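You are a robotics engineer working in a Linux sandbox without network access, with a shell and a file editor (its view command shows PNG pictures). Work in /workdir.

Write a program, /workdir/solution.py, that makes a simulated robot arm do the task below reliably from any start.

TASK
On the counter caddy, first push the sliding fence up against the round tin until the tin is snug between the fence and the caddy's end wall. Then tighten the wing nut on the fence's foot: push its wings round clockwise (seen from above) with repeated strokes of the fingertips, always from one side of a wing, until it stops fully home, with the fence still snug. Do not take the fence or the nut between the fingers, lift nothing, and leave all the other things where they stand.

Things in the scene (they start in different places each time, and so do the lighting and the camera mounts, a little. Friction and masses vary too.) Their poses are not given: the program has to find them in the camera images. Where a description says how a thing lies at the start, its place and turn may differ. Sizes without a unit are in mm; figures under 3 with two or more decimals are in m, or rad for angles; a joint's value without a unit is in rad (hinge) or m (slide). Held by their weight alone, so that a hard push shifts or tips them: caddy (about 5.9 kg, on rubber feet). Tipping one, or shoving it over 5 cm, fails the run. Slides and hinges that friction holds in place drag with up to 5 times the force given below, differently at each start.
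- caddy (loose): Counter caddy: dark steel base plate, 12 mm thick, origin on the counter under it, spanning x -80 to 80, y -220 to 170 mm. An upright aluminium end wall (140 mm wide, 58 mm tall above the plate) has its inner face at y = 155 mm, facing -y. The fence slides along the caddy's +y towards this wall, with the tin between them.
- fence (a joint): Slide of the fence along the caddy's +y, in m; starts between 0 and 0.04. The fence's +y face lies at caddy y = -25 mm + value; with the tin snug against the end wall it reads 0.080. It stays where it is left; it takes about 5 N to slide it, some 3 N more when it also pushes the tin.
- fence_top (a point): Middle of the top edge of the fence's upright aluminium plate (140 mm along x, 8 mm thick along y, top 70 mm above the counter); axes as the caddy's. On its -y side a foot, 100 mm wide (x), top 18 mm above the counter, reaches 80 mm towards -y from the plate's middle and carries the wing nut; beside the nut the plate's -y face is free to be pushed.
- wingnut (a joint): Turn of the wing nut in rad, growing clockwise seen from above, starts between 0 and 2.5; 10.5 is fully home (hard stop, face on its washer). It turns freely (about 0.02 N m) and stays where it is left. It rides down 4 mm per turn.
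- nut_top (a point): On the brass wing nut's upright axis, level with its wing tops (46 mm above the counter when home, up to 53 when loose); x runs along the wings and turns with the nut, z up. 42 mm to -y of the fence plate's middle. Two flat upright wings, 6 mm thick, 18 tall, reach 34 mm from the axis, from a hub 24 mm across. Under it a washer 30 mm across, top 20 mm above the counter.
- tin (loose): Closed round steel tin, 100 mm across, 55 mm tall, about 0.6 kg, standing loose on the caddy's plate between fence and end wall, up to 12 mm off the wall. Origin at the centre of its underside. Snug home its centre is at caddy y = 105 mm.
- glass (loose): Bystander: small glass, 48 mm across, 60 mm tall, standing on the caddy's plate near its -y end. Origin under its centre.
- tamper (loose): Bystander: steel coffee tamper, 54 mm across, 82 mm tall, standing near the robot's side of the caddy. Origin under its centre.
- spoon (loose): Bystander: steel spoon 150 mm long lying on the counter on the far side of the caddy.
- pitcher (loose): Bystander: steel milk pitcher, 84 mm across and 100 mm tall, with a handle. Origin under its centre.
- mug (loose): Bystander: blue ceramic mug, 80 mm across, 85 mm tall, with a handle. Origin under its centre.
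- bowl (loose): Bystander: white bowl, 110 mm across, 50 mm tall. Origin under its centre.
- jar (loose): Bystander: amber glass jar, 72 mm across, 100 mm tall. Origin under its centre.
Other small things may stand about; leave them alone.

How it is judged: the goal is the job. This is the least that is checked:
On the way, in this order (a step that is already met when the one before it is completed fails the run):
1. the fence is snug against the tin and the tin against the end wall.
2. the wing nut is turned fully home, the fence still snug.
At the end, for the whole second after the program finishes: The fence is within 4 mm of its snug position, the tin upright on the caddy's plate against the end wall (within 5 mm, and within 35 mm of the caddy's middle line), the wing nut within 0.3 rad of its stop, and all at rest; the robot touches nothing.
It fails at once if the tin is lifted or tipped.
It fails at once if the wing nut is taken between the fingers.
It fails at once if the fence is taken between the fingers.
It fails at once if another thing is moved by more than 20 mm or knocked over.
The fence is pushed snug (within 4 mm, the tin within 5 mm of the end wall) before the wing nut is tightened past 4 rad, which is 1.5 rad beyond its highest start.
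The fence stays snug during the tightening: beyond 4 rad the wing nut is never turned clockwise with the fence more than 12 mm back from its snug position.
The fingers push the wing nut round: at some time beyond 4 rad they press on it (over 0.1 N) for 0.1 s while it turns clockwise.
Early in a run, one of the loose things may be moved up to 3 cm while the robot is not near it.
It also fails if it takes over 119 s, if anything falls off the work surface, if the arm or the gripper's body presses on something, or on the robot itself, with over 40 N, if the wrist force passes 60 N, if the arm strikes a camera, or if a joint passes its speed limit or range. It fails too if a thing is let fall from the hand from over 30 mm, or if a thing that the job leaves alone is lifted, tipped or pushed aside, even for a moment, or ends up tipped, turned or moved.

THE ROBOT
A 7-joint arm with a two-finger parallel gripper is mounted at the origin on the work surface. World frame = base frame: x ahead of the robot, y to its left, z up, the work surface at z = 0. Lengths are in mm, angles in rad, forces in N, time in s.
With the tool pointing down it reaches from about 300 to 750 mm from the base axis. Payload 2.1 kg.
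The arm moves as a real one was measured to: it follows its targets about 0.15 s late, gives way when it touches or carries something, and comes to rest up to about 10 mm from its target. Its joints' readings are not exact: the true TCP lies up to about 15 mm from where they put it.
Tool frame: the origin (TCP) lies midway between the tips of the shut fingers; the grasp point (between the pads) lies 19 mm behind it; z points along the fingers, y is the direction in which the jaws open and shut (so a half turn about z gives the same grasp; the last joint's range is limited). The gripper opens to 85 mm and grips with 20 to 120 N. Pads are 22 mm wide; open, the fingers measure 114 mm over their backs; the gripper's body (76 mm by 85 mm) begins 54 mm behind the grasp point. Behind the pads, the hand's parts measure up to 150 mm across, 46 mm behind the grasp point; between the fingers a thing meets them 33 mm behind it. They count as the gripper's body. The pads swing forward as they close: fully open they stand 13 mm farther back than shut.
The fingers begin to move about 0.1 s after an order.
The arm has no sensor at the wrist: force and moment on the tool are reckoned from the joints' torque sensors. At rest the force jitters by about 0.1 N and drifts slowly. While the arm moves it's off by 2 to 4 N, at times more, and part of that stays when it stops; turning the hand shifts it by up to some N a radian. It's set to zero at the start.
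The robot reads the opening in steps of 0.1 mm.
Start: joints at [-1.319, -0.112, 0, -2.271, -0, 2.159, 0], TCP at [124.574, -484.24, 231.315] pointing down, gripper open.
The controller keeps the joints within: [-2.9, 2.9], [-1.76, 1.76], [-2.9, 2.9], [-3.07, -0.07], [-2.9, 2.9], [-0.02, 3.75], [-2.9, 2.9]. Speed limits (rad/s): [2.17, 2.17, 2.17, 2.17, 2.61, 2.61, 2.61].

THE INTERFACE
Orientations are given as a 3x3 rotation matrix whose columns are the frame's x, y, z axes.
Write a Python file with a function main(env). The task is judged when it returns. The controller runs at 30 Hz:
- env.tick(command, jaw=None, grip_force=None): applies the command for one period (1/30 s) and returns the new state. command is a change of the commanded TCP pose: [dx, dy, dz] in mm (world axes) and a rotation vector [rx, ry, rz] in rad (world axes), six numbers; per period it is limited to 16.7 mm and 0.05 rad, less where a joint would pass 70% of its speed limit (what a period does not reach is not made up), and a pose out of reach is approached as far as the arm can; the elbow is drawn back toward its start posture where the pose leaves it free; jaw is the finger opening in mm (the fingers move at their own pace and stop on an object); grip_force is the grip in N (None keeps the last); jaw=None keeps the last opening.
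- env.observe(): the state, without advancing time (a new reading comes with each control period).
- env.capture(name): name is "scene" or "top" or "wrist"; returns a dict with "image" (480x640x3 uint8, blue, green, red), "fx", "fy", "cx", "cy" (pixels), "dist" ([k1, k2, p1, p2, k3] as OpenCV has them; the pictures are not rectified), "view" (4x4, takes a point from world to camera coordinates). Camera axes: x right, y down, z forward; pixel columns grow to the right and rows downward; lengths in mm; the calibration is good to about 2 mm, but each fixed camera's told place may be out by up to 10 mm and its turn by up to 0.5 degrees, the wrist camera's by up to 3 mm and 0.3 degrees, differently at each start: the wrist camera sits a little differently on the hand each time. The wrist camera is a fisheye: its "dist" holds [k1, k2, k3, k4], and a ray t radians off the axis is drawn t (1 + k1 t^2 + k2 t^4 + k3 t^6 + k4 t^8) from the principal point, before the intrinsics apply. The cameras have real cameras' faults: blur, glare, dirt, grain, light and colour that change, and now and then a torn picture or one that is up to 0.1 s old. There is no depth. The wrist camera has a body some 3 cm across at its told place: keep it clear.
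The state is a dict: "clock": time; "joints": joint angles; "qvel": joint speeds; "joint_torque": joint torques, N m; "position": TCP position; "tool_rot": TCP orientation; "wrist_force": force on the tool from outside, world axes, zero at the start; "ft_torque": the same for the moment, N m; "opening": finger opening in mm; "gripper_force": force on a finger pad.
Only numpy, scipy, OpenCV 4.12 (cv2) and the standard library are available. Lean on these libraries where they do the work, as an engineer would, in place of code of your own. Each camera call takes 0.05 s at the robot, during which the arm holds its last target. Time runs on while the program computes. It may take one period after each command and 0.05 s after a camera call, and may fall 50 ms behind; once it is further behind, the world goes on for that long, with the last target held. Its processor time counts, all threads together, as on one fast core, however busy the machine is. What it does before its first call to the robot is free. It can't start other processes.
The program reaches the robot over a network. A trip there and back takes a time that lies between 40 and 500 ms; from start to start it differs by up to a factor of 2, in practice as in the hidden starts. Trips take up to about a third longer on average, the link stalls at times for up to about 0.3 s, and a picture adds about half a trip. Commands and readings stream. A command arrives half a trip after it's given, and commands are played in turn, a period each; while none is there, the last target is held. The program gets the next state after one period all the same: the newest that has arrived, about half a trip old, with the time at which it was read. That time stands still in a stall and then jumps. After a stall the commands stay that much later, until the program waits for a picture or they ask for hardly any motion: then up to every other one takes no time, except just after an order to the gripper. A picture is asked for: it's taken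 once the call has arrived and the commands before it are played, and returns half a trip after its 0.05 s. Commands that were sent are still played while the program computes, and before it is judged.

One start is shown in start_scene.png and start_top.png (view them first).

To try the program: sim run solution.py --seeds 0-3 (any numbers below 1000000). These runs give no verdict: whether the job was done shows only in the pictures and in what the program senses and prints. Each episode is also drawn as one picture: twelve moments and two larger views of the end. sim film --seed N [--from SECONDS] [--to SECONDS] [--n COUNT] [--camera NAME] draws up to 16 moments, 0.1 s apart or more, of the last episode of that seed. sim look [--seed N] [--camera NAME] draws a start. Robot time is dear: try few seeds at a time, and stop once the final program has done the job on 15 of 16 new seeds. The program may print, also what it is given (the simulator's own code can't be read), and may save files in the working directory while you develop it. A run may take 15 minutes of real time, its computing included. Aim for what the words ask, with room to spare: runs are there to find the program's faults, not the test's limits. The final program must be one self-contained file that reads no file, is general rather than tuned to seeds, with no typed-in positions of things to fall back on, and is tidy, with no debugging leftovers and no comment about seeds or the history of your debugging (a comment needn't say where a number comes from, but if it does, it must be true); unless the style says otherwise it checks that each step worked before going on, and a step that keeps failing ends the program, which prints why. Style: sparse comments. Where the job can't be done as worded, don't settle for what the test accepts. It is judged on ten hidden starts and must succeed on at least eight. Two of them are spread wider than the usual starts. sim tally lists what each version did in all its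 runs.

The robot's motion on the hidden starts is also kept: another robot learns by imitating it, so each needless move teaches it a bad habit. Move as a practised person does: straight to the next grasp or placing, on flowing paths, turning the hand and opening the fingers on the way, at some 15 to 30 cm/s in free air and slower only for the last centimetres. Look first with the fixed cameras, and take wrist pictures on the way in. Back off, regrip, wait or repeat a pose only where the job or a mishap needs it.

View /workdir/start_scene.png

View /workdir/start_top.png

```bash
cd /workdir; ls -la; sim --help; sim run --help; sim look --help; sim film --help; nproc; python3 -V
```

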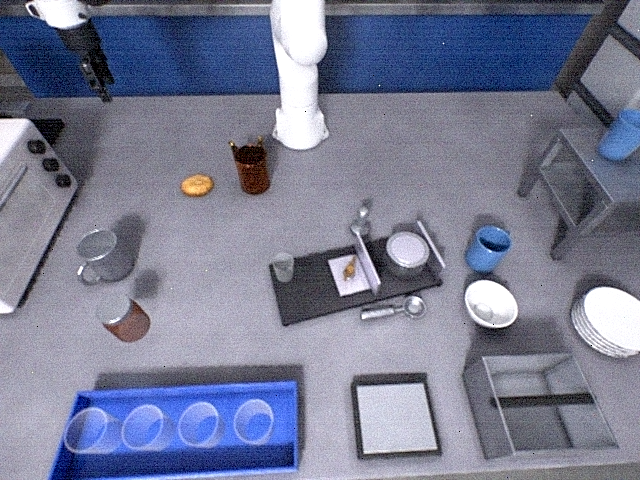

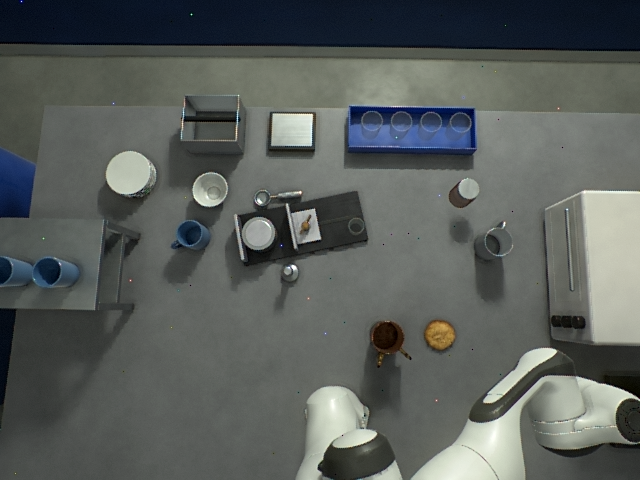

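```text
total 1080
drwxr-xr-x  3 agent agent   4096 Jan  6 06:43 .
drwxr-xr-x 23 root  root    4096 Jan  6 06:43 ..
drwxr-xr-x  2 agent agent   4096 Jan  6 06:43 pics
-rw-r--r--  1 agent agent 689244 Jan  1  1970 start_scene.png
-rw-r--r--  1 agent agent 399260 Jan  1  1970 start_top.png
usage: sim [-h] {run,look,film,tally} ...

positional arguments:
  {run,look,film,tally}

options:
  -h, --help            show this help message and exit
usage: sim run [-h] [--seeds SEEDS] [--film] program

positional arguments:
  program

options:
  -h, --help     show this help message and exit
  --seeds SEEDS
  --film
usage: sim look [-h] [--seed SEED] [--camera CAMERA]

options:
  -h, --help       show this help message and exit
  --seed SEED
  --camera CAMERA
usage: sim film [-h] [--seed SEED] [--from START] [--to STOP] [--n N]
                [--camera CAMERA]

options:
  -h, --help       show this help message and exit
  --seed SEED
  --from START
  --to STOP
  --n N
  --camera CAMERA
4
Python 3.13.15
```

```bash
cd /workdir; mkdir -p d; cat > cap.py <<'E'
import numpy as np, pickle, time, os
def main(env):
    s=env.observe(); 
    out={'s':s}
    for n in ['top','scene','wrist']:
        out[n]=env.capture(n)
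        print(n, env.observe()['clock'])
    k=len([f for f in os.listdir('d') if f.startswith('cap')])
    pickle.dump(out,open('d/cap%d_%d.pkl'%(k,int(abs(out['top']['view'][0,3])*100)),'wb'))
    np.set_printoptions(precision=3,suppress=True)
    print(s)
    for n in ['top','scene','wrist']:
        c=out[n];print(n,{k:v for k,v in c.items() if k!='image'}, np.linalg.inv(c['view']))
E
sim run cap.py --seeds 0-0; ls d pics; sim look --seed 1 --camera top; sim look --seed 1 --camera wrist; sim tally
```

```text
seed 0: ran (2.93 s)
  peaks (forces smoothed over 0.04 s; joint_speed as a share of its limit): {'wrist_N': 0.07, 'joint_speed': 0.0}
  printed:
    top 0.4
    scene 0.925
    wrist 1.4667
    {'clock': 0.0, 'joints': array([-1.319, -0.112,  0.   , -2.272, -0.   ,  2.159,  0.   ]), 'qvel': array([-0.004, -0.002, -0.003, -0.001,  0.002,  0.006,  0.   ]), 'joint_torque': array([ -0.021, -26.168,  -0.116,  22.554,   0.575,   2.479,   0.066]), 'position': array([ 124.449, -483.744,  231.047]), 'tool_rot': array([[ 0.249, -0.968, -0.   ],
           [-0.968, -0.249,  0.001],
           [-0.001,  0.   , -1.   ]]), 'wrist_force': array([0., 0., 0.]), 'ft_torque': array([-0.002, -0.001, -0.002]), 'gripper_force': 0.0, 'opening': 85.41}
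    top {'fx': 431.4, 'fy': 430.9333333333333, 'cx': 329.1466666666667, 'cy': 240.1, 'dist': array([-0.055,  0.064,  0.   , -0.   , -0.021]), 'view': array([[  -0.01 ,   -1.   ,    0.001,   12.463],
           [  -0.985,    0.01 ,   -0.171,  501.902],
           [   0.171,   -0.003,   -0.985, 1241.077],
           [   0.   ,    0.   ,    0.   ,    1.   ]])} [[  -0.01    -0.985    0.171  281.87 ]
     [  -1.       0.01    -0.003   11.034]
     [   0.001   -0.171   -0.985 1308.725]
     [   0.       0.       0.       1.   ]]
    scene {'fx': 348.66666666666663, 'fy': 348.66666666666663, 'cx': 319.8333333333333, 'cy': 239.83333333333334, 'dist': array([0., 0., 0., 0., 0.]), 'view': array([[   0.005,    1.   ,    0.008,  -25.324],
           [   0.828,    0.   ,   -0.561, -359.863],
           [  -0.561,    0.01 ,   -0.827, 1144.396],
           [   0.   ,    0.   ,    0.   ,    1.   ]])} [[  0.005   0.828  -0.561 940.426]
     [  1.      0.      0.01   14.415]
     [  0.008  -0.561  -0.827 745.101]
     [  0.      0.      0.      1.   ]]
    wrist {'fx': 419.3, 'fy': 419.0, 'cx': 319.5, 'cy': 239.5, 'dist': array([-0.012,  0.   ,  0.   ,  0.   ]), 'view': array([[   0.968,    0.25 ,    0.   ,   -2.417],
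           [   0.241,   -0.934,    0.263, -514.915],
           [   0.066,   -0.255,   -0.965,  245.727],
           [   0.   ,    0.   ,    0.   ,    1.   ]])} [[   0.968    0.241    0.066  110.397]
     [   0.25    -0.934   -0.255 -417.631]
     [   0.       0.263   -0.965  372.722]
     [   0.       0.       0.       1.   ]]
1 run
d:
cap0_1246.pkl

pics:
picture: /workdir/pics/look_1.png
picture: /workdir/pics/look_2.png
version 1, cap.py: 1 runs, on seeds 0; peak wrist force 0 N, highest fall 0 mm, largest shift of a thing to be left alone 0 mm
The program as it stands hasn't run.
```

```bash
cd /workdir; sim run cap.py --seeds 1-9 | grep -E "^seed|^    (top|scene|wrist) [0-9]"; ls d pics; cat > mont.py <<'E'
import pickle,glob,cv2,numpy as np
fs=sorted(glob.glob('d/cap*.pkl'))
D=[pickle.load(open(f,'rb')) for f in fs]
for n in ['top','scene']:
    ims=[d[n]['image'] for d in D[1:10]]
    cv2.imwrite('m_%s.png'%n,np.vstack([np.hstack(ims[i:i+3]) for i in (0,3,6)]))
E
python3 mont.py
```

View /workdir/pics/look_2.png

View /workdir/m_top.png

View /workdir/m_scene.png

```text
seed 1: ran (2.37 s)
    top 0.25
    scene 0.6083
    wrist 0.9667
seed 2: ran (2.34 s)
    top 0.2417
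    scene 0.6
    wrist 0.9417
seed 3: ran (2.4 s)
    top 0.2583
    scene 0.6167
    wrist 1.0
seed 4: ran (2.95 s)
    top 0.3917
    scene 0.925
    wrist 1.4833
seed 5: ran (2.31 s)
    top 0.25
    scene 0.575
    wrist 0.9167
seed 6: ran (2.72 s)
    top 0.2917
    scene 0.7
    wrist 1.3
seed 7: ran (2.46 s)
    top 0.275
    scene 0.65
    wrist 1.0333
seed 8: ran (2.63 s)
    top 0.3417
    scene 0.7583
    wrist 1.2
seed 9: ran (2.93 s)
    top 0.3833
    scene 0.9417
    wrist 1.475
d:
cap0_1246.pkl
cap1_3805.pkl
cap2_1938.pkl
cap3_193.pkl
cap4_2390.pkl
cap5_1916.pkl
cap6_309.pkl
cap7_1386.pkl
cap8_1671.pkl
cap9_3087.pkl

pics:
look_1.png
look_2.png
```

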